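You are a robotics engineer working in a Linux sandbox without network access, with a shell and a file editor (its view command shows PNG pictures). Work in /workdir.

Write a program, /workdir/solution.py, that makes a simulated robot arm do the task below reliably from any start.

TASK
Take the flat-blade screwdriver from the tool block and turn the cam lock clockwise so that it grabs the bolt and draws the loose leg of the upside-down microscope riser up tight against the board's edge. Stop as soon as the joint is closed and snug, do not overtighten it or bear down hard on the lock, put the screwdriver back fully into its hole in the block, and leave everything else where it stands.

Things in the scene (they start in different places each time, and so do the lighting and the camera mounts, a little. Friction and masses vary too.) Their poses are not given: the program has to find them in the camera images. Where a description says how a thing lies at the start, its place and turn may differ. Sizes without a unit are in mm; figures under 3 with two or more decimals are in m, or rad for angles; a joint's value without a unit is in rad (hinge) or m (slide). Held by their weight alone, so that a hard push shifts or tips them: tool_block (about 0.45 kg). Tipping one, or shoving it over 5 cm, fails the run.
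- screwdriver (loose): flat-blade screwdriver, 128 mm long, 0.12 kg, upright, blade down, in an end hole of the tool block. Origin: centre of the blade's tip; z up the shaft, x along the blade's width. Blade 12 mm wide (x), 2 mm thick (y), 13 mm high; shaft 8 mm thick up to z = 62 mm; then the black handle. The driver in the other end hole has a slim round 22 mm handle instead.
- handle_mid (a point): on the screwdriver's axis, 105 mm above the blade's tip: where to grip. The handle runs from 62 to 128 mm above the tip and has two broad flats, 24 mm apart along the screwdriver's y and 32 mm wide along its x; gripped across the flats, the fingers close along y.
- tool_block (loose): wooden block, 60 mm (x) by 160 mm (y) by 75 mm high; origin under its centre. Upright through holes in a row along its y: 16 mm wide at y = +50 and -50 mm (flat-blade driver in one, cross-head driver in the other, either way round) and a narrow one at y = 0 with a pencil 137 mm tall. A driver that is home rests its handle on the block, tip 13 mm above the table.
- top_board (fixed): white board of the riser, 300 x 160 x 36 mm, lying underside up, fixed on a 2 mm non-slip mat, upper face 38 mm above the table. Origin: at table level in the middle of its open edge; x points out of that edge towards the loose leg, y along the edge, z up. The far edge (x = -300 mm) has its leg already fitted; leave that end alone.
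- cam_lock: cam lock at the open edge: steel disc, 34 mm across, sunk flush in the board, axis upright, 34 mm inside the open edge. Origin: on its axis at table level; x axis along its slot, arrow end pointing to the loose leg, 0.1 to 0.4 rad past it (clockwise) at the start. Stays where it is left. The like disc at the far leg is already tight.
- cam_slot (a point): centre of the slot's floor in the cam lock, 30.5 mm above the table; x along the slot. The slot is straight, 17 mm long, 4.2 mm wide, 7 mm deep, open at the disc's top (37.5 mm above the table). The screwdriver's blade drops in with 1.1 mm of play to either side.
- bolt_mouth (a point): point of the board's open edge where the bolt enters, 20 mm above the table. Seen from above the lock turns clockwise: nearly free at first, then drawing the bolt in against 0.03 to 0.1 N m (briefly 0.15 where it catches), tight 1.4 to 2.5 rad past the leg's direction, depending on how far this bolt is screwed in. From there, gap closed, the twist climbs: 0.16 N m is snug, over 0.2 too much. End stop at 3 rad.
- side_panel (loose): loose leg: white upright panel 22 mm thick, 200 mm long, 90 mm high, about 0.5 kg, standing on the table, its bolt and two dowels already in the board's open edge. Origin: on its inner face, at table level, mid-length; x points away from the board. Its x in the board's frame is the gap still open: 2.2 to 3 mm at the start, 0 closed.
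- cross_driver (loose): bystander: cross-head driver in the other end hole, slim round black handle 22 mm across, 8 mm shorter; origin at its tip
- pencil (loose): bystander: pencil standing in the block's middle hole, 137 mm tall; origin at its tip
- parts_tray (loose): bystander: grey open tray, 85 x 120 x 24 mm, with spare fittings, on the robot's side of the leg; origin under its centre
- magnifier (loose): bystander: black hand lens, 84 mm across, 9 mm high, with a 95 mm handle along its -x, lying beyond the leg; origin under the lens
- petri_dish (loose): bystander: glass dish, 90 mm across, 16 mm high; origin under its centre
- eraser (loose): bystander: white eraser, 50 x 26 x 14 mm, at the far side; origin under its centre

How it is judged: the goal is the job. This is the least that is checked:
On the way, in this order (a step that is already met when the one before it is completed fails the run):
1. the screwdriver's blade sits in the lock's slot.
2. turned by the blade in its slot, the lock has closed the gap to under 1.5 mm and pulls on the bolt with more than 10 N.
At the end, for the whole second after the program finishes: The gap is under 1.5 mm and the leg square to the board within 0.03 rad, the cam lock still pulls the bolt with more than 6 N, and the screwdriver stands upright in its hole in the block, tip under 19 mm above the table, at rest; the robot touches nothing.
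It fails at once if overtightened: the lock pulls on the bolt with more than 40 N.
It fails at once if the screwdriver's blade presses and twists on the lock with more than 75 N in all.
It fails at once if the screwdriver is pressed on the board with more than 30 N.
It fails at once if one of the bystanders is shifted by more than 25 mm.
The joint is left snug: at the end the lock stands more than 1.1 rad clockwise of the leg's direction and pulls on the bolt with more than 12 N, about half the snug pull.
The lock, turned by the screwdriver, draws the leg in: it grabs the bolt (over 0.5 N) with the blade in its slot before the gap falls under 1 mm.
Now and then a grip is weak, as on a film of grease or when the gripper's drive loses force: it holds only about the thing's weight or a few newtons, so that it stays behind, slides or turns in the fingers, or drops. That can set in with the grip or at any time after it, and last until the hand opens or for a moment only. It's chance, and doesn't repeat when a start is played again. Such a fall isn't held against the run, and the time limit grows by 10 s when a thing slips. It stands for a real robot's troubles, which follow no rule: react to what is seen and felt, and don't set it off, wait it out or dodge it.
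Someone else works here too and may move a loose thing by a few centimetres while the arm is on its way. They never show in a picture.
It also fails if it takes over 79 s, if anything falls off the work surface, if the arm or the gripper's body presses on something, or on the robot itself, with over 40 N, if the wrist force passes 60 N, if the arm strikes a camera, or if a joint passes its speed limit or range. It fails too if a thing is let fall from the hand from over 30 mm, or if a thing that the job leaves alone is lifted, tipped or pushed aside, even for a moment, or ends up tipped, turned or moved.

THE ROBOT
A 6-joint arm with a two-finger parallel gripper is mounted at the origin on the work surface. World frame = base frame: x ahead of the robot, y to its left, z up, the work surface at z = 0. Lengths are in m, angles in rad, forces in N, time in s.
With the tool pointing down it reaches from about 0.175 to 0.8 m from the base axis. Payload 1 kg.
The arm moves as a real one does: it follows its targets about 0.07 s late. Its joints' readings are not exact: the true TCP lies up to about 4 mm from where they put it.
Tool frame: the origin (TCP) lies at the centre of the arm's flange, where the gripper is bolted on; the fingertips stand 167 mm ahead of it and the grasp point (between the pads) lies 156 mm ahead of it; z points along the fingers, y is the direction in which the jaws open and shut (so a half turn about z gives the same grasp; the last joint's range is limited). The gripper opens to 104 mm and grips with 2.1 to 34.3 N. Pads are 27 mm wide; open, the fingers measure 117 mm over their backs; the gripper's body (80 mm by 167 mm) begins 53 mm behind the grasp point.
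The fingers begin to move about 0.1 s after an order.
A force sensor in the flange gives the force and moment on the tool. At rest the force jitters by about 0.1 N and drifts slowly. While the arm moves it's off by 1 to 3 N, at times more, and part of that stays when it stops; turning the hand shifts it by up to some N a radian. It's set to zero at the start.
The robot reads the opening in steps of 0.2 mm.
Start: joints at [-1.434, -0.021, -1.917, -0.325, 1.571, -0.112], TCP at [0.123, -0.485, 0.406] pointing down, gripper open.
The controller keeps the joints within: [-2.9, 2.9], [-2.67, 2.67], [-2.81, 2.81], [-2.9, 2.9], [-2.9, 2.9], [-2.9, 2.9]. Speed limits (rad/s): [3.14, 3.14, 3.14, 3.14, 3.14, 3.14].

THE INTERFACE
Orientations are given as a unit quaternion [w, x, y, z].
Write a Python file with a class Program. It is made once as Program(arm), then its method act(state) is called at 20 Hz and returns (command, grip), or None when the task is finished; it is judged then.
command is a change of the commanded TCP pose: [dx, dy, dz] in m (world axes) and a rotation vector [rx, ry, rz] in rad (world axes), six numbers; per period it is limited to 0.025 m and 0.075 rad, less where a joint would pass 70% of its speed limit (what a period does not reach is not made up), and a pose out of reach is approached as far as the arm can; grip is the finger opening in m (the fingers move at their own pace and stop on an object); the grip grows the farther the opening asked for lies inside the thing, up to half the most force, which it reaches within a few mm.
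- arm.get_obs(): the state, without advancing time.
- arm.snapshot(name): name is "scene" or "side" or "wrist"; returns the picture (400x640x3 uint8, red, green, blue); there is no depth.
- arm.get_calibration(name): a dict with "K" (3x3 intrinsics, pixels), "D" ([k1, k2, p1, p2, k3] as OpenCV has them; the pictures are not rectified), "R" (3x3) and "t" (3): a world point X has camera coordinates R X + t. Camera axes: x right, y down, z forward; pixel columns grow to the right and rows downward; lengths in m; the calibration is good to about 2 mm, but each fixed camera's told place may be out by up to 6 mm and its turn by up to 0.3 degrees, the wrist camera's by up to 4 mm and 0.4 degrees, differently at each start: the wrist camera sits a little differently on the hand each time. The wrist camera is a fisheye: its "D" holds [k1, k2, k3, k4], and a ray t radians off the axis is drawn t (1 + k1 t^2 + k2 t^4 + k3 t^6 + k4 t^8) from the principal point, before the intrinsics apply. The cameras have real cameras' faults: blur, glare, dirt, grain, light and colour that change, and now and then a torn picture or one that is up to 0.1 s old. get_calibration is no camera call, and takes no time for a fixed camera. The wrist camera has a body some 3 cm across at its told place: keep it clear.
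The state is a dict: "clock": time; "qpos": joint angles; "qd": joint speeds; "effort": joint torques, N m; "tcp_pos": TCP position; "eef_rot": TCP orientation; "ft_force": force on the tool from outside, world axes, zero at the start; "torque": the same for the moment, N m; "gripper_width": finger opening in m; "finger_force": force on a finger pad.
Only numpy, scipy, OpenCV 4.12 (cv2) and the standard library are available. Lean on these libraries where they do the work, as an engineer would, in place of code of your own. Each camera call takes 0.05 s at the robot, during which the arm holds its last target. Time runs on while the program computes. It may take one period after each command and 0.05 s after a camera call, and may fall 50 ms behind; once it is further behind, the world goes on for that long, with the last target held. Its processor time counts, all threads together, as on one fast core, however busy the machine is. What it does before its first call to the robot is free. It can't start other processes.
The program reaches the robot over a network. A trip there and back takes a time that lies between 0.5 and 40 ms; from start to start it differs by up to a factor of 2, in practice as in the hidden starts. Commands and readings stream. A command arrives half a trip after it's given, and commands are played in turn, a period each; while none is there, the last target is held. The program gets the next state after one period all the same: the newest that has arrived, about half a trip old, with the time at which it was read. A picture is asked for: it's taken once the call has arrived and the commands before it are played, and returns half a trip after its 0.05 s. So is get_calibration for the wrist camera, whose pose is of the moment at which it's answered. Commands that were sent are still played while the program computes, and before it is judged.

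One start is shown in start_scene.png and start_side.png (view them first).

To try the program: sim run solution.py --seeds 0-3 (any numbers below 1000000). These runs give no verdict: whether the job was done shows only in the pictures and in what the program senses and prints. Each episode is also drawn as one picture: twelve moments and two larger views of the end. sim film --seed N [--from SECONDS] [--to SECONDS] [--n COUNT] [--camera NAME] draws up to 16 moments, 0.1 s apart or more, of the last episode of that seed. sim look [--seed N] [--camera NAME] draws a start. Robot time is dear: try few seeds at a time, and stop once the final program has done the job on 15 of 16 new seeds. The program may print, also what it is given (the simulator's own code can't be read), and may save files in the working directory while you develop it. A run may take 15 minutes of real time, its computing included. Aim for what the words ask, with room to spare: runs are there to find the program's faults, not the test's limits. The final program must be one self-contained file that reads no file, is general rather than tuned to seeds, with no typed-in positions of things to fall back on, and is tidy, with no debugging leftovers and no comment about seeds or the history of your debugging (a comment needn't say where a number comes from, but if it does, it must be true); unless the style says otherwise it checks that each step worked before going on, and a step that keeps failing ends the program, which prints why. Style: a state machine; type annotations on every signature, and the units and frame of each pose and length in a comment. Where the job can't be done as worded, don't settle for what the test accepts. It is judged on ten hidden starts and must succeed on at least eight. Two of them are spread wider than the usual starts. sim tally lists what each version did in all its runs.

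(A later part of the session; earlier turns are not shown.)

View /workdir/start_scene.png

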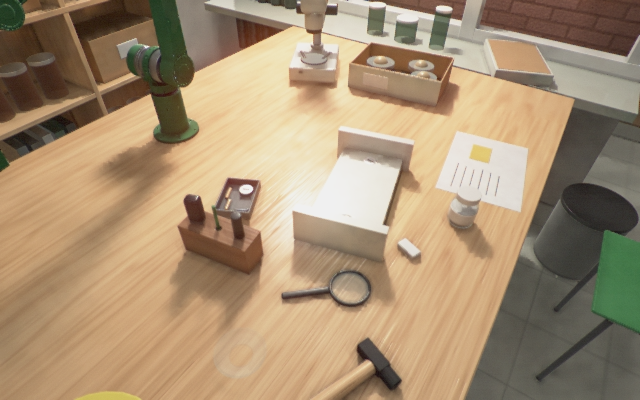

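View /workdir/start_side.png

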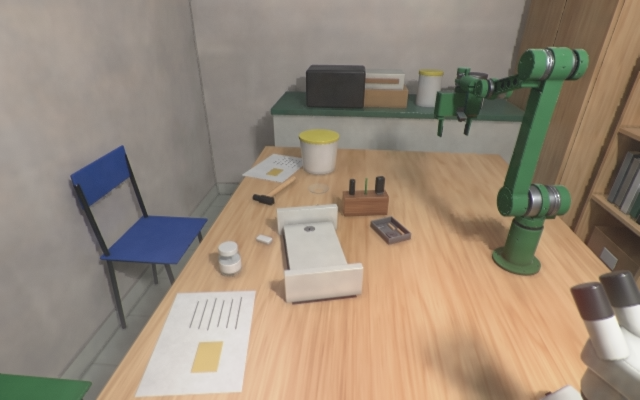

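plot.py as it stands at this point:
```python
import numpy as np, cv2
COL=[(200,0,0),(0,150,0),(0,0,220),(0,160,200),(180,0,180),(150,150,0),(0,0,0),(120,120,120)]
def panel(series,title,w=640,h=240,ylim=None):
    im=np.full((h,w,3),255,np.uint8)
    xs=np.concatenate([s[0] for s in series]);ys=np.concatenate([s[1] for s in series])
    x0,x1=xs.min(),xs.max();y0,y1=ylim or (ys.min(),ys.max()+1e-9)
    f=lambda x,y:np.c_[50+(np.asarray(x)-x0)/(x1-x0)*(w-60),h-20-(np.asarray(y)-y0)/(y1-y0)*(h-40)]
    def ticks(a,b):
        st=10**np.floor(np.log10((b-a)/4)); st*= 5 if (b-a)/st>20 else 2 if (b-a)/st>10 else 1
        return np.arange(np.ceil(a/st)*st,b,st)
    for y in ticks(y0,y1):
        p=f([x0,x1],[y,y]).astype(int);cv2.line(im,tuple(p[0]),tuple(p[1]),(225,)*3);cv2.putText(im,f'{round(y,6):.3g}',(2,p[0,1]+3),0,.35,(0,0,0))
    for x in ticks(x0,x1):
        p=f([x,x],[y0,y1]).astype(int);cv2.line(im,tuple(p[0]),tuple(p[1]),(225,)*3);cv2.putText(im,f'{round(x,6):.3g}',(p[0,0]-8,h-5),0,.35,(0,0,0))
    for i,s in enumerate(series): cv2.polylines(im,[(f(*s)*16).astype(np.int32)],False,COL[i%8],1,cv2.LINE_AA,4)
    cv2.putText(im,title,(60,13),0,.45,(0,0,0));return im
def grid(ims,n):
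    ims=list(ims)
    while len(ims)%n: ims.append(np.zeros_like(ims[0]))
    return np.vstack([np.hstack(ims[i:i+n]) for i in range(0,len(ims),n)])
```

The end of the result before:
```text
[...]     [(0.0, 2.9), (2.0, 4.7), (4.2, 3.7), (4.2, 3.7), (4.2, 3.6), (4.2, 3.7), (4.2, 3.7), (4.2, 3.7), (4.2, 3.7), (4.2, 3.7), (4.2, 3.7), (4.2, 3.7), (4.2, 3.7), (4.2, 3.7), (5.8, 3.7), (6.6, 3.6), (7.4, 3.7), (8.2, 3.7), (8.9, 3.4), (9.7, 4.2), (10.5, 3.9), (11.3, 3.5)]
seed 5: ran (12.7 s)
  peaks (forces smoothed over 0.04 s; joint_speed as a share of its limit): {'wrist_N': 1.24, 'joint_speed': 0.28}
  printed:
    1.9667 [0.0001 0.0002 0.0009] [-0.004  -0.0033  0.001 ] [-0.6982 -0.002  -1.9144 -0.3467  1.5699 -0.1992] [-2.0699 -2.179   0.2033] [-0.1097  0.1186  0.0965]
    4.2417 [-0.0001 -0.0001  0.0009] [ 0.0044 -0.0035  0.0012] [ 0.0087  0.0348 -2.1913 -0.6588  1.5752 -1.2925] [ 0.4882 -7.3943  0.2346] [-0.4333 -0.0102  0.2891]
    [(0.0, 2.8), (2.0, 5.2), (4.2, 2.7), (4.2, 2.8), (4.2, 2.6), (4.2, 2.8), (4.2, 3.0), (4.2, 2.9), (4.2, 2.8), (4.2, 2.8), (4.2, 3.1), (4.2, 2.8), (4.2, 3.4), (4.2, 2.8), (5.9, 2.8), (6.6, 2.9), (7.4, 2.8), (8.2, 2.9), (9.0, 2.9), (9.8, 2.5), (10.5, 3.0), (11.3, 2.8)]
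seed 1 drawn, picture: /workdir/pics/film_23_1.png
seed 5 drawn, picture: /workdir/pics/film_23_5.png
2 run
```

```bash
cd /workdir; python3 -c "
import pickle,glob,numpy as np,cv2
from plot import *
D=[pickle.load(open(f,'rb')) for f in sorted(glob.glob('d/b_*'))]
b=lambda im:np.clip(255*(im[...,::-1]/np.percentile(im,99.5))**.4,0,255).astype(np.uint8)
cv2.imwrite('m2.png',grid([x for S,_ in D for x in (b(S[2][2]),b(np.mean([s[2] for s in S[2:]],0)))],2))
"
```

View /workdir/m2.png

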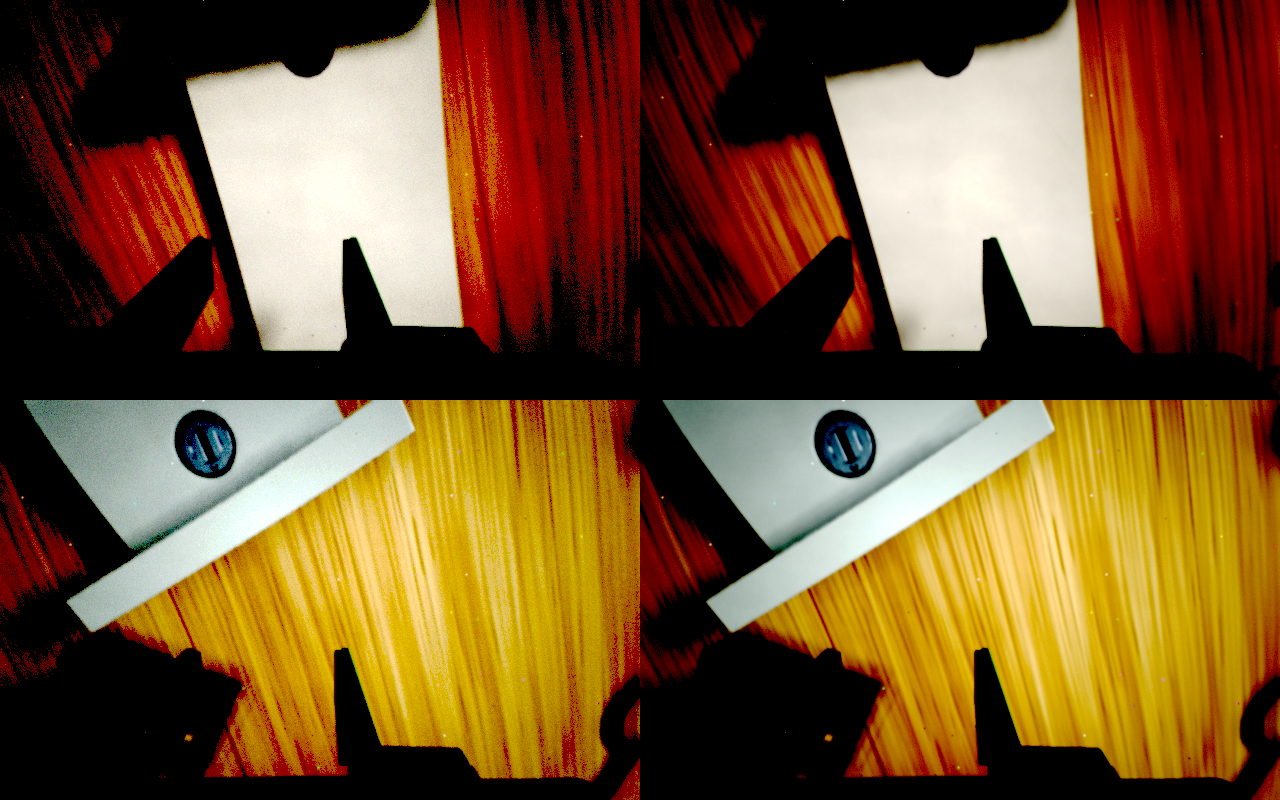

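```bash
cd /workdir; cat > t1.py <<'E'
import pickle,glob,numpy as np,cv2
from plot import *
D=[pickle.load(open(f,'rb')) for f in sorted(glob.glob('d/a_*'))]
def top(c,im,z,x0=0.1,y0=-0.65,s=0.004,nx=190,ny=300):
    u=cv2.undistort(im,c['K'],c['D'])
    H=c['K']@np.c_[c['R']@[0,s,0],c['R']@[s,0,0],c['R']@[x0,y0,z]+c['t']]
    return cv2.warpPerspective(u,H,(ny,nx),flags=cv2.INTER_LINEAR|cv2.WARP_INVERSE_MAP)
out=[]
for S,_ in D:
    T=[top(S[i][1],S[i][2],0.038) for i in (0,1)]
    W=[];Rd=[]
    for t in T:
        L=np.log(cv2.GaussianBlur(t.astype(np.float32),(0,0),1)+8); ok=t.min(2)>0
        w=L[...,2]-L[...,0]; m=np.median(w[ok]); l=L[...,2]-np.median(L[...,2][ok])
        W.append(np.clip(1-w/m,0,1)*np.clip(1+l/0.4,0,1)*ok)
        r=L[...,0]-L[...,1]; r=r-np.median(r[ok]); Rd.append(np.clip(r/0.2,0,1)*ok*np.clip(-(L[...,1]-np.median(L[...,1][ok]))/0.3,0,1))
    g=lambda a:cv2.cvtColor((a*255).astype(np.uint8),cv2.COLOR_GRAY2BGR)
    out+=[T[0][...,::-1],T[1][...,::-1],g(np.minimum(*W)),g(np.minimum(*Rd))]
cv2.imwrite('m.png',grid(out,4))
E
python3 t1.py
```

View /workdir/m.png

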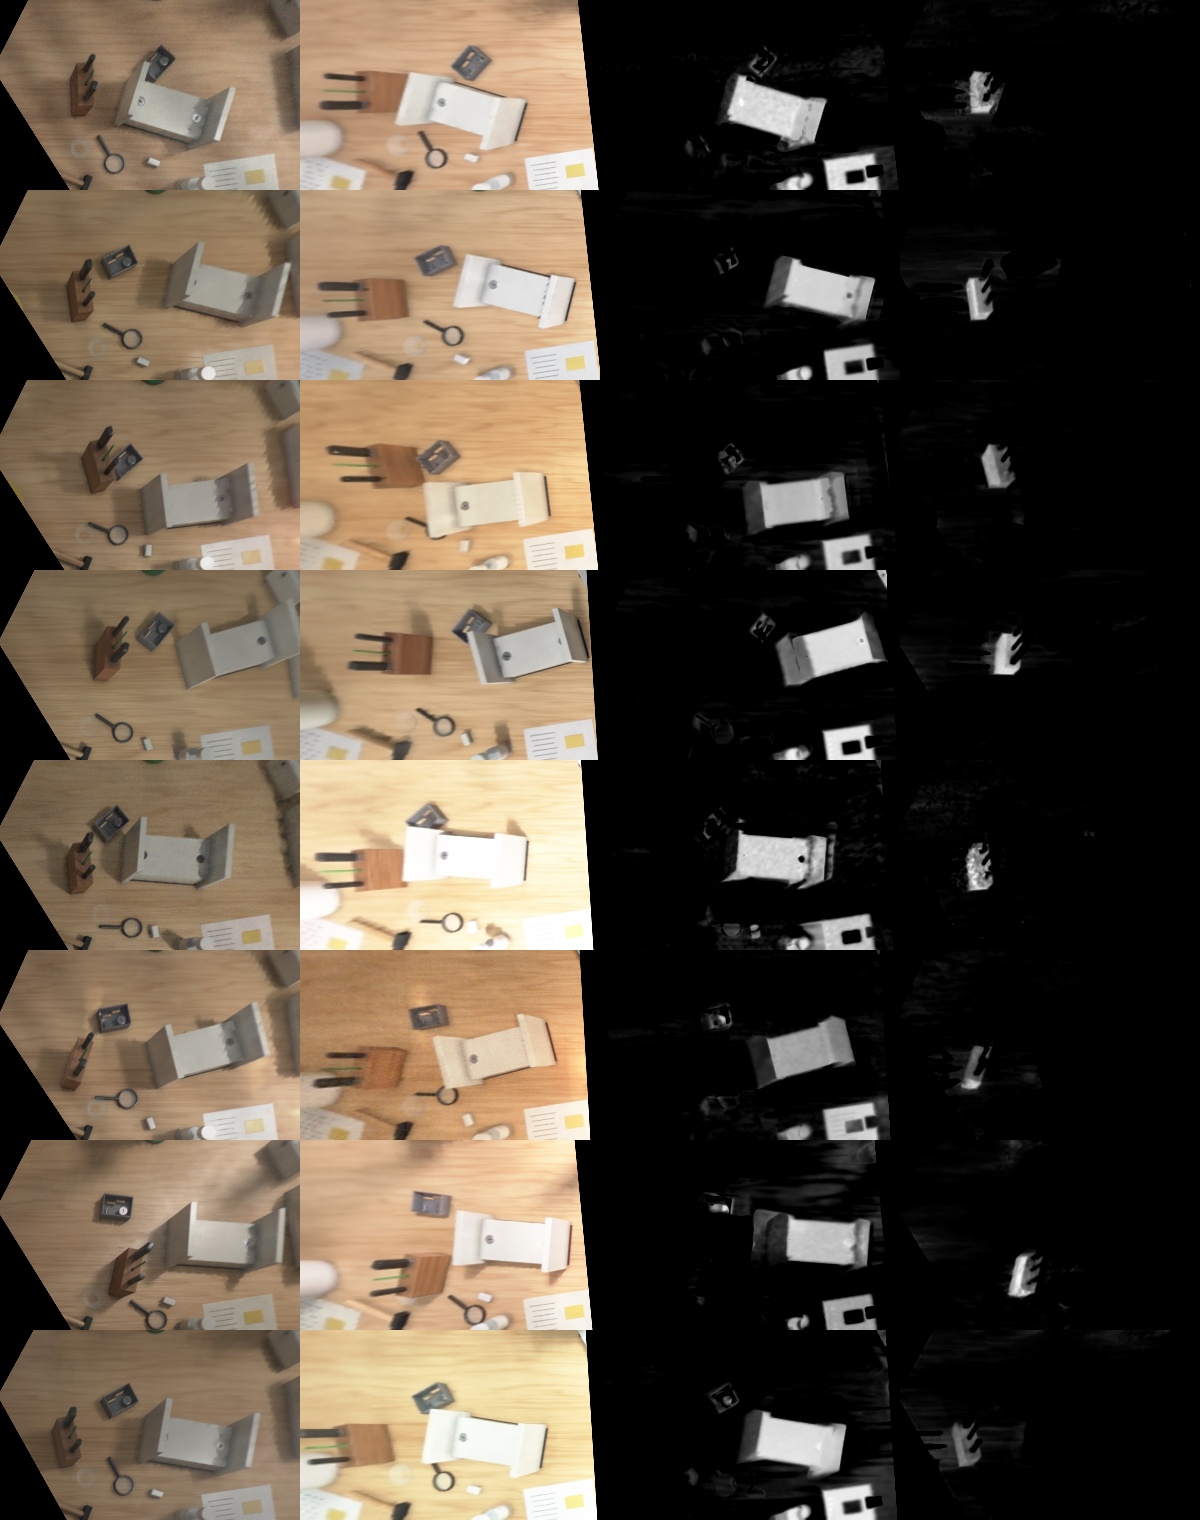

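```bash
cd /workdir; cat > vis.py <<'E'
from __future__ import annotations

from dataclasses import dataclass, field
from enum import Enum, auto
from typing import Any, Callable, Generator, Optional, Sequence

import cv2
import numpy as np
from scipy.linalg import block_diag
from scipy.spatial import ConvexHull
from scipy.spatial.transform import Rotation

Array = np.ndarray
cv2.setNumThreads(1)

# ---------------------------------------------------------------- geometry


def wrap(angle: float, period: float = 2 * np.pi) -> float:
    """The angle (rad) brought within half a period of zero."""
    return (angle + period / 2) % period - period / 2


def heading(yaw: float) -> Array:
    """Horizontal unit vector (3,) at the given yaw (rad)."""
    return np.array([np.cos(yaw), np.sin(yaw), 0.0])


def transform(rotation: Array, shift: Sequence[float]) -> Array:
    """4x4 pose from a rotation matrix and a shift (m)."""
    pose = np.eye(4)
    pose[:3, :3], pose[:3, 3] = rotation, shift
    return pose


def apply(pose: Array, points: Array) -> Array:
    """Points (..., 3; m) carried by a 4x4 pose."""
    return points @ pose[:3, :3].T + pose[:3, 3]


def upright(place: Sequence[float]) -> Array:
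    """4x4 pose of an upright thing from its place [x, y, z (m), yaw (rad)]."""
    c, s = np.cos(place[3]), np.sin(place[3])
    return transform(np.array([[c, -s, 0], [s, c, 0], [0, 0, 1]]), place[:3])


def nudge(twist: Array) -> Array:
    """4x4 pose from [shift (m), rotation vector (rad)]."""
    return transform(cv2.Rodrigues(np.asarray(twist[3:], float))[0], twist[:3])


class Solid:
    """A convex body, given by its corners (m, frame of the thing it belongs to)."""

    def __init__(self, corners: Array, creases: bool = True) -> None:
        hull = ConvexHull(corners)
        self.corners = corners
        self.planes = np.unique(hull.equations.round(7), axis=0)
        pairs = [(i, j, np.delete(hull.simplices[i], k))
                 for i, row in enumerate(hull.neighbors) for k, j in enumerate(row)
                 if i < j and hull.equations[i, :3] @ hull.equations[j, :3] < 0.9999]
        self.ends = corners[np.array([pair[2] for pair in pairs])]
        self.faces = hull.equations[np.array([pair[:2] for pair in pairs])]
        self.creases = creases

    def edges(self, eye: Array) -> Array:
        """End points (n, 2, 3) of the edges that show from the eye point."""
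        front = self.faces[..., :3] @ eye + self.faces[..., 3] > 0
        return self.ends[front.any(1) if self.creases else front[:, 0] != front[:, 1]]

    def hides(self, eye: Array, points: Array) -> Array:
        """Which points (n, 3) lie in or behind the body, seen from the eye point."""
        start = self.planes[:, :3] @ eye + self.planes[:, 3] + 2e-4
        slope = (points - eye) @ self.planes[:, :3].T + 1e-12
        crossing = -start / slope
        enter = np.where(slope < 0, crossing, 0.0).max(1)
        leave = np.where(slope > 0, crossing, 1.0).min(1)
        return enter < np.minimum(leave, 1.0)


def box(x: Sequence[float], y: Sequence[float], z: Sequence[float]) -> Solid:
    """Box from its extents (m) along the three axes."""
    return Solid(np.array([[i, j, k] for i in x for j in y for k in z], float))


def ring(radius: float, z: float, x: float = 0.0, y: float = 0.0, count: int = 24) -> Array:
    """Points (count, 3) of a horizontal circle; all lengths in m."""
    return np.array([[x, y, z] + radius * heading(a) for a in np.arange(count) * 2 * np.pi / count])


def loop(points: Array) -> Array:
    """Segments (n, 2, 3) of the closed line through the points."""
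    return np.stack([points, np.roll(points, -1, 0)], 1)


@dataclass
class Model:
    """What a thing looks like, in its own frame (m)."""
    solids: list[Solid]                                  # their edges are looked for
    covers: list[Solid] = field(default_factory=list)    # these only hide things
    marks: Array = field(default_factory=lambda: np.zeros((0, 2, 3)))  # drawn segments


# ---------------------------------------------------------------- pictures


class Camera:
    """Turns a camera's pictures into ideal pinhole pictures."""

    def __init__(self, calibration: dict[str, Array], fisheye: bool) -> None:
        told, distortion = np.array(calibration["K"]), np.array(calibration["D"])
        if fisheye:
            self.matrix = np.array([[420.0, 0, 359.5], [0, 420.0, 219.5], [0, 0, 1]])
            self.maps = cv2.fisheye.initUndistortRectifyMap(
                told, distortion, np.eye(3), self.matrix, (720, 440), cv2.CV_32FC1)
        else:
            self.matrix = told
            self.maps = cv2.initUndistortRectifyMap(told, distortion, None, told, (640, 400), cv2.CV_32FC1)
        u, v = self.maps
        self.valid = (u > 4) & (u < 635) & (v > 4) & (v < 395)
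        self.told = transform(calibration["R"], calibration["t"])   # world -> camera, m

    def develop(self, pictures: Sequence[Array]) -> Array:
        """Mean of the pictures, undistorted, as floats."""
        mean = np.mean(pictures, axis=0, dtype=np.float32)
        return cv2.remap(mean, *self.maps, cv2.INTER_LINEAR, borderMode=cv2.BORDER_REPLICATE)


def sample(image: Array, pixels: Array) -> Array:
    """The image's values at pixels (rows, columns, 2), interpolated."""
    return cv2.remap(image, pixels.astype(np.float32), None, cv2.INTER_LINEAR, borderMode=cv2.BORDER_REPLICATE)


@dataclass
class Shot:
    """One undistorted picture and where it was taken from."""
    name: str
    camera: Camera
    image: Array
    told: Array                       # world -> camera as the robot tells it, 4x4, m
    hand: Optional[Array] = None      # tool -> world, 4x4, m
    fingers: Sequence[Solid] = ()     # parts of the gripper, tool frame

    def __post_init__(self) -> None:
        self.smooth = cv2.GaussianBlur(self.image, (0, 0), 0.8)
        self.floor = 1.0 + 0.12 * float(np.percentile(self.image[::8, ::8], 90))

    def pixels(self, points: Array) -> Array:
        """Pixels (..., 2) of points (..., 3; m, camera frame)."""
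        matrix = self.camera.matrix
        return points[..., :2] / points[..., 2:] * matrix.diagonal()[:2] + matrix[:2, 2]

    def edge_field(self, blur: float) -> Array:
        """Per pixel the edge's strength (0..1) times the cosine and sine of twice its direction."""
        level = np.log(cv2.GaussianBlur(self.image, (0, 0), 1.1) + self.floor)
        gx, gy = (cv2.Sobel(level, cv2.CV_32F, dx, 1 - dx, scale=1 / 8) for dx in (1, 0))
        xx, yy, xy = (cv2.transform(a * b, np.ones((1, 3))) for a, b in ((gx, gx), (gy, gy), (gx, gy)))
        norm = xx + yy + 0.06 ** 2
        return cv2.GaussianBlur(cv2.merge([(xx - yy) / norm, 2 * xy / norm]), (0, 0), blur)


@dataclass
class Outline:
    """Points on a model's edges that a shot should show."""
    shot: Shot
    points: Array      # (n, 3), m, model frame
    pixels: Array      # (n, 2)
    normals: Array     # (n, 2), across the edge in the picture

    def only(self, keep: Array) -> Outline:
        return Outline(self.shot, self.points[keep], self.pixels[keep], self.normals[keep])

    def find_edges(self, reach: float) -> tuple[Array, Array]:
        """Per point the offset (pixels) to the best edge within reach, and its weight (0..1)."""
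        steps = np.arange(-reach - 1, reach + 1.01, 0.5)
        along = self.normals[:, ::-1] * [1, -1]
        lines = self.pixels[:, None] + steps[:, None] * self.normals[:, None]
        profile = sum(sample(self.shot.smooth, lines + k * along[:, None]) for k in (-1.2, 0, 1.2)) / 3
        slope = np.linalg.norm(profile[:, 2:] - profile[:, :-2], axis=2)
        contrast = slope / (np.linalg.norm(profile[:, 1:-1], axis=2) + 1.7 * self.shot.floor)
        before, middle, after = slope[:, :-2], slope[:, 1:-1], slope[:, 2:]
        steps, contrast = steps[2:-2], contrast[:, 1:-1]
        merit = ((middle >= before) & (middle > after)) * contrast * np.exp(-(steps / reach) ** 2)
        best = np.arange(len(merit)), merit.argmax(1)
        fraction = 0.5 * (before[best] - after[best]) / (before[best] - 2 * middle[best] + after[best] - 1e-9)
        weight = (merit[best] > 0) * np.clip((contrast[best] - 0.015) / 0.06, 0, 1)
        return steps[best[1]] + 0.5 * np.clip(fraction, -1, 1), weight


@dataclass
class Fit:
    """A thing's estimated place and how well the pictures bear it out."""
    place: Array       # [x, y, z (m), yaw (rad)], world frame, unless said otherwise
    spread: Array      # standard deviation of each entry
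    support: float     # share of the model's edge points that lie on an edge in the pictures


CAMERAS = ("scene", "side", "wrist")


class Vision:
    """Fits models to shots and, in doing so, learns how each camera's told pose is off."""

    def __init__(self) -> None:
        # Per camera [shift (m), rotation vector (rad)] in its own frame.
        self.error = np.zeros(18)
        self.covariance = np.diag(np.repeat([0.004, 0.003, 0.004, 0.003, 0.0025, 0.004], 3) ** 2)

    def view(self, shot: Shot, error: Optional[Array] = None) -> Array:
        """Corrected world -> camera pose (4x4, m) of a shot."""
        first = 6 * CAMERAS.index(shot.name)
        return nudge((self.error if error is None else error)[first:first + 6]) @ shot.told

    def outline(self, shot: Shot, model: Model, pose: Array, spacing: float = 4.0,
                error: Optional[Array] = None) -> Outline:
        """The model's visible edges, a point every `spacing` pixels; pose: model -> world."""
        to_camera = self.view(shot, error) @ pose
        eye = np.linalg.inv(to_camera)[:3, 3]
        ends = np.concatenate([solid.edges(eye) for solid in model.solids] + [model.marks])
        ends = ends[apply(to_camera, ends)[..., 2].min(1) > 0.03]
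        span = np.diff(shot.pixels(apply(to_camera, ends)), axis=1)[:, 0]
        length = np.linalg.norm(span, axis=1) + 1e-9
        total = np.cumsum(length)
        stations = np.arange(spacing / 2, total[-1] if len(total) else 0, spacing)
        edge = np.searchsorted(total, stations)
        back = ((total[edge] - stations) / length[edge])[:, None]
        points = back * ends[edge, 0] + (1 - back) * ends[edge, 1]
        pixels = shot.pixels(apply(to_camera, points))
        height, width = shot.camera.valid.shape
        u, v = pixels.round().astype(int).T
        keep = (u > 3) & (u < width - 4) & (v > 3) & (v < height - 4)
        keep[keep] = shot.camera.valid[v[keep], u[keep]]
        for solid in model.solids + model.covers:
            keep &= ~solid.hides(eye, points)
        for solid in shot.fingers:
            to_tool = np.linalg.inv(shot.hand) @ pose
            keep &= ~solid.hides(apply(to_tool, eye), apply(to_tool, points))
        normals = (span / length[:, None])[edge][:, ::-1] * [1, -1]
        return Outline(shot, points, pixels, normals).only(keep)

    def search(self, shots: Sequence[Shot], model: Model, place: Array, reach: float, step: float,
               turns: Sequence[float], spacing: float = 6.0) -> tuple[Array, float]:
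        """Best place on a grid (reach, step: m; turns: rad) around `place`, and its edge score."""
        axis = np.arange(-reach, reach + step / 2, step)
        shifts = np.array([[x, y, 0] for x in axis for y in axis], np.float32)
        scores, counts = np.zeros((len(turns), len(shifts))), np.zeros((len(turns), 1))
        for shot in shots:
            view = self.view(shot)
            pixel_step = step * shot.camera.matrix[0, 0] / apply(view, place[:3])[2]
            edges = shot.edge_field(max(0.5, 0.4 * pixel_step))
            moved = (shifts @ view[:3, :3].T).astype(np.float32)[:, None]
            for k, turn in enumerate(turns):
                pose = upright(place + [0, 0, 0, turn])
                line = self.outline(shot, model, pose, spacing)
                if len(line.points):
                    found = sample(edges, shot.pixels(apply(view @ pose, line.points).astype(np.float32) + moved))
                    nx, ny = line.normals.T
                    wanted = np.c_[nx * nx - ny * ny, 2 * nx * ny].astype(np.float32)
                    scores[k] += found.reshape(len(shifts), -1) @ wanted.ravel()
                    counts[k] += len(line.points)
        scores /= np.maximum(counts.mean(), 1)
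        k, i = np.unravel_index(scores.argmax(), scores.shape)
        return place + [*shifts[i], turns[k]], float(scores[k, i])

    def refine(self, shots: Sequence[Shot], model: Model, place: Array, slack: Sequence[float],
               reaches: Sequence[float] = (6, 4, 3, 2), learn: bool = False, spacing: float = 4.0,
               pose_of: Callable[[Array], Array] = upright) -> Fit:
        """Robust Gauss-Newton fit of a place and of the cameras' errors to the edges in the shots.

        slack: how far each entry of `place` may be off (standard deviations); reaches: edge search
        range (pixels) of each round; learn: keep what the fit says about the cameras.
        """
        size = len(place)
        prior = np.r_[place, self.error]
        prior_information = np.linalg.inv(block_diag(np.diag(np.square(slack)), self.covariance))
        state, information, support = prior.copy(), prior_information, 0.0
        for reach in reaches:
            rows, offsets, weights = [], [], []
            for shot in shots:
                line = self.outline(shot, model, pose_of(state[:size]), spacing, state[size:])
                if len(line.points) == 0:
                    continue
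                offset, weight = line.find_edges(reach)
                jacobian = np.zeros((len(offset), len(state)))
                first = size + 6 * CAMERAS.index(shot.name)
                for k in [*range(size), *range(first, first + 6)]:
                    other = state + 1e-6 * np.eye(len(state))[k]
                    seen = apply(self.view(shot, other[size:]) @ pose_of(other[:size]), line.points)
                    jacobian[:, k] = ((shot.pixels(seen) - line.pixels) * line.normals).sum(1) / 1e-6
                rows.append(jacobian), offsets.append(offset), weights.append(weight)
            if not rows:
                break
            jacobian, offset, weight = (np.concatenate(part) for part in (rows, offsets, weights))
            change = np.zeros(len(state))
            for scale in np.geomspace(reach / 2, max(0.6, reach / 5), 5):
                trust = weight / (1 + ((offset - jacobian @ change) / scale) ** 2) / EDGE_NOISE ** 2
                information = prior_information + jacobian.T @ (trust[:, None] * jacobian)
                change = np.linalg.solve(information, jacobian.T @ (trust * offset) + prior_information @ (prior - state))
            state = state + change
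            support = float(np.mean((weight > 0.3) & (np.abs(offset - jacobian @ change) < 1.0)))
        covariance = np.linalg.inv(information)
        self.last = state[size:]
        if learn:
            self.error, self.covariance = state[size:], covariance[size:, size:]
        return Fit(state[:size], np.sqrt(covariance.diagonal()[:size]), support)

    def plan_view(self, shot: Shot, corner: Array, cell: float, size: tuple[int, int], yaw: float = 0.0) -> Array:
        """The shot laid on the level plane through `corner` (m, world); columns run along `yaw`,
        rows along yaw + 90 degrees, `cell` m each."""
        plane = self.view(shot) @ upright([*corner, yaw])
        homography = shot.camera.matrix @ np.c_[plane[:3, :2] * cell, plane[:3, 3]]
        return cv2.warpPerspective(shot.smooth, homography, size, flags=cv2.INTER_LINEAR | cv2.WARP_INVERSE_MAP)


EDGE_NOISE = 1.5

# ---------------------------------------------------------------- things
LEG_X = 0.1526
RISER = Model(
    [box((-0.150, 0.150), (-0.08, 0.08), (0.002, 0.038)),
     box((0.1513, 0.1733), (-0.1, 0.1), (0, 0.09)),
     box((-0.1733, -0.1513), (-0.1, 0.1), (0, 0.09))],
    marks=np.concatenate([loop(ring(0.017, 0.038, x)) for x in (-0.116, 0.116)]))


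def handle(y: float) -> Solid:
    return Solid(np.r_[ring(0.013, 0.075, y=y, count=12), ring(0.013, 0.137, y=y, count=12)], creases=False)


BLOCK_BODY = box((-0.03, 0.03), (-0.08, 0.08), (0, 0.075))
BLOCK = Model([BLOCK_BODY, handle(-0.05), handle(0.05)])

CELL = 0.005
CORNER = np.array([-0.1, -0.8, 0.038])
GRID = (200, 320)


def colour_maps(vision: Vision, shots: Sequence[Shot]) -> tuple[Array, Array]:
    """Plans of the table (cells of CELL m from CORNER): where all shots see white, and dark red."""
    whites, reds = [], []
    x, y = np.meshgrid(*(CORNER[k] + CELL * np.arange(GRID[k]) for k in (0, 1)))
    reach = (np.hypot(x, y) > 0.15) & (np.hypot(x, y) < 0.85)
    for shot in shots:
        plan = vision.plan_view(shot, CORNER, CELL, GRID)
        seen = (plan.max(2) > 0) & reach
        level = np.log(plan + 0.3 * shot.floor)
        table = np.median(level[seen & (x > 0.1)], axis=0)
        r, g, b = np.moveaxis(level - table, 2, 0)
        whites.append(seen * np.clip((b - r) / max(table[0] - table[2], 0.1), 0, 0.5) * 2 * np.clip(1 + b / 0.4, 0, 1))
        reds.append(seen * np.clip((r - g) / 0.15, 0, 1) * np.clip(-g / 0.3, 0, 1))
    return np.min(whites, 0).astype(np.float32), np.min(reds, 0).astype(np.float32)


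def patches(plan: Array, length: float, width: float, count: int) -> list[Array]:
    """Places (world) of the rectangles, `length` (x) by `width` (y) in m, that stand out most in a plan."""
    half = int((np.hypot(length, width) / 2 + 0.03) / CELL)
    x, y = np.meshgrid(*[np.arange(-half, half + 1) * CELL] * 2)
    yaws = np.arange(0, np.pi, np.pi / 24)
    responses = []
    for yaw in yaws:
        c, s = np.cos(yaw), np.sin(yaw)
        beyond = np.maximum(np.abs(c * x + s * y) - length / 2, np.abs(c * y - s * x) - width / 2)
        inside, around = beyond < 0, (beyond > 0.008) & (beyond < 0.03)
        responses.append(cv2.filter2D(plan, -1, (inside / inside.sum() - around / around.sum()).astype(np.float32)))
    best, turn = np.max(responses, 0), np.argmax(responses, 0)
    places = []
    for _ in range(count):
        row, column = np.unravel_index(best.argmax(), best.shape)
        places.append(np.array([CORNER[0] + column * CELL, CORNER[1] + row * CELL, 0, yaws[turn[row, column]]]))
        cv2.circle(best, (int(column), int(row)), int(0.08 / CELL), -1.0, -1)
    return places
E
cat > dbg.py <<'E'
from vis import *
from plot import *
import pickle,glob,time
np.set_printoptions(precision=4,suppress=True,linewidth=200)
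def draw(V,shot,items,center=None,half=(110,80),z=3,err=None):
    im=np.clip(255*(shot.image[...,::-1]/np.percentile(shot.image,99.5))**(.7 if shot.image.mean()>20 else .45),0,255).astype(np.uint8)
    c=shot.pixels(apply(V.view(shot),np.array(center[:3],float))) if center is not None else np.array(im.shape[1::-1])/2
    o=c-half
    im=cv2.warpAffine(im,np.array([[z,0,-o[0]*z],[0,z,-o[1]*z]],float),(int(2*half[0]*z),int(2*half[1]*z)),flags=cv2.INTER_CUBIC)
    for i,(m,pose) in enumerate(items):
        for p in V.outline(shot,m,pose,3,err).pixels: cv2.circle(im,tuple(((p-o)*z*16).astype(int)),14,[(0,0,255),(0,255,0),(255,200,0)][i%3],-1,cv2.LINE_AA,4)
    return im
E
cat > t2.py <<'E'
from dbg import *
out=[]
for f in sorted(glob.glob('d/a_*')):
    S,_=pickle.load(open(f,'rb')); V=Vision(); shots=[]
    for i in (0,1):
        c=Camera(S[i][1],False); shots.append(Shot(S[i][0],c,c.develop([S[i][2],S[i+2][2]]),c.told))
    t=time.process_time()
    w,r=colour_maps(V,shots)
    R=[V.search(shots,RISER,p,0.032,0.004,np.arange(-.15,.16,.03),8) for p in patches(w,0.34,0.17,2)]
    B=[V.search(shots,BLOCK,p,0.02,0.004,np.arange(-.3,.31,.06)) for p in patches(r,0.06,0.16,2)]
    fr=V.refine(shots,RISER,max(R,key=lambda a:a[1])[0],[.01,.01,1e-4,.05],learn=True)
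    fb=V.refine(shots,BLOCK,max(B,key=lambda a:a[1])[0],[.01,.01,1e-4,.1])
    print(round(time.process_time()-t,2),[round(a[1],2) for a in R+B],fr,fb)
    for s in shots: out.append(draw(V,s,[(RISER,upright(fr.place))],fr.place,(100,75),2))
    for s in shots: out.append(draw(V,s,[(BLOCK,upright(fb.place))],fb.place+[0,0,.07,0],(66.67,50),3,V.last))
cv2.imwrite('m.png',grid(out[:16],4));cv2.imwrite('m2.png',grid(out[16:],4))
E
OMP_NUM_THREADS=1 OPENBLAS_NUM_THREADS=1 python3 t2.py
```

View /workdir/m.png

View /workdir/m2.png

```text
0.72 [0.49, 0.35, 0.46, 0.14] Fit(place=array([ 0.5394,  0.0135, -0.    ,  1.2795]), spread=array([0.0033, 0.0033, 0.0001, 0.0039]), support=0.7155963302752294) Fit(place=array([ 0.4667, -0.3304,  0.    ,  1.5995]), spread=array([0.0032, 0.003 , 0.0001, 0.0091]), support=0.6903553299492385)
0.69 [0.46, 0.36, 0.45, 0.15] Fit(place=array([ 0.4989,  0.2241, -0.    ,  1.3283]), spread=array([0.0033, 0.0032, 0.0001, 0.0035]), support=0.7219730941704036) Fit(place=array([ 0.5317, -0.3358, -0.    ,  1.7116]), spread=array([0.0031, 0.0029, 0.0001, 0.0094]), support=0.7)
0.67 [0.34, 0.43, 0.52, 0.14] Fit(place=array([ 0.5877,  0.1247, -0.    ,  1.6909]), spread=array([0.0032, 0.0033, 0.0001, 0.0035]), support=0.68) Fit(place=array([ 0.4475, -0.2603,  0.    ,  1.8498]), spread=array([0.0032, 0.003 , 0.0001, 0.0114]), support=0.6649484536082474)
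0.67 [0.47, 0.39, 0.45, 0.22] Fit(place=array([ 0.4117,  0.2795, -0.    ,  1.8387]), spread=array([0.0033, 0.0032, 0.0001, 0.0033]), support=0.7941834451901566) Fit(place=array([ 0.4379, -0.2231,  0.    ,  1.4961]), spread=array([0.0032, 0.0029, 0.0001, 0.0108]), support=0.6827956989247311)
0.63 [0.39, 0.31, 0.52, 0.17] Fit(place=array([ 0.486 ,  0.0353, -0.    ,  1.4941]), spread=array([0.0033, 0.0033, 0.0001, 0.0038]), support=0.672544080604534) Fit(place=array([ 0.5371, -0.336 , -0.    ,  1.6818]), spread=array([0.0032, 0.003 , 0.0001, 0.009 ]), support=0.6119402985074627)
0.64 [0.46, 0.38, 0.36, 0.15] Fit(place=array([ 0.5027,  0.1447, -0.    ,  1.8221]), spread=array([0.0033, 0.0032, 0.0001, 0.0035]), support=0.6712962962962963) Fit(place=array([ 0.5659, -0.3506, -0.    ,  1.2807]), spread=array([0.0031, 0.0029, 0.0001, 0.0077]), support=0.5645933014354066)
0.66 [0.43, 0.32, 0.56, 0.18] Fit(place=array([0.5048, 0.2201, 0.    , 1.4971]), spread=array([0.0033, 0.0032, 0.0001, 0.0037]), support=0.6642335766423357) Fit(place=array([ 0.6355, -0.151 , -0.    ,  1.3568]), spread=array([0.003 , 0.0028, 0.0001, 0.0105]), support=0.7222222222222222)
0.65 [0.42, 0.34, 0.45, 0.16] Fit(place=array([ 0.5445,  0.1129, -0.    ,  1.4066]), spread=array([0.0033, 0.0032, 0.0001, 0.0037]), support=0.6735159817351598) Fit(place=array([ 0.5543, -0.3906,  0.    ,  1.7924]), spread=array([0.0031, 0.0029, 0.0001, 0.0091]), support=0.6728971962616822)
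```

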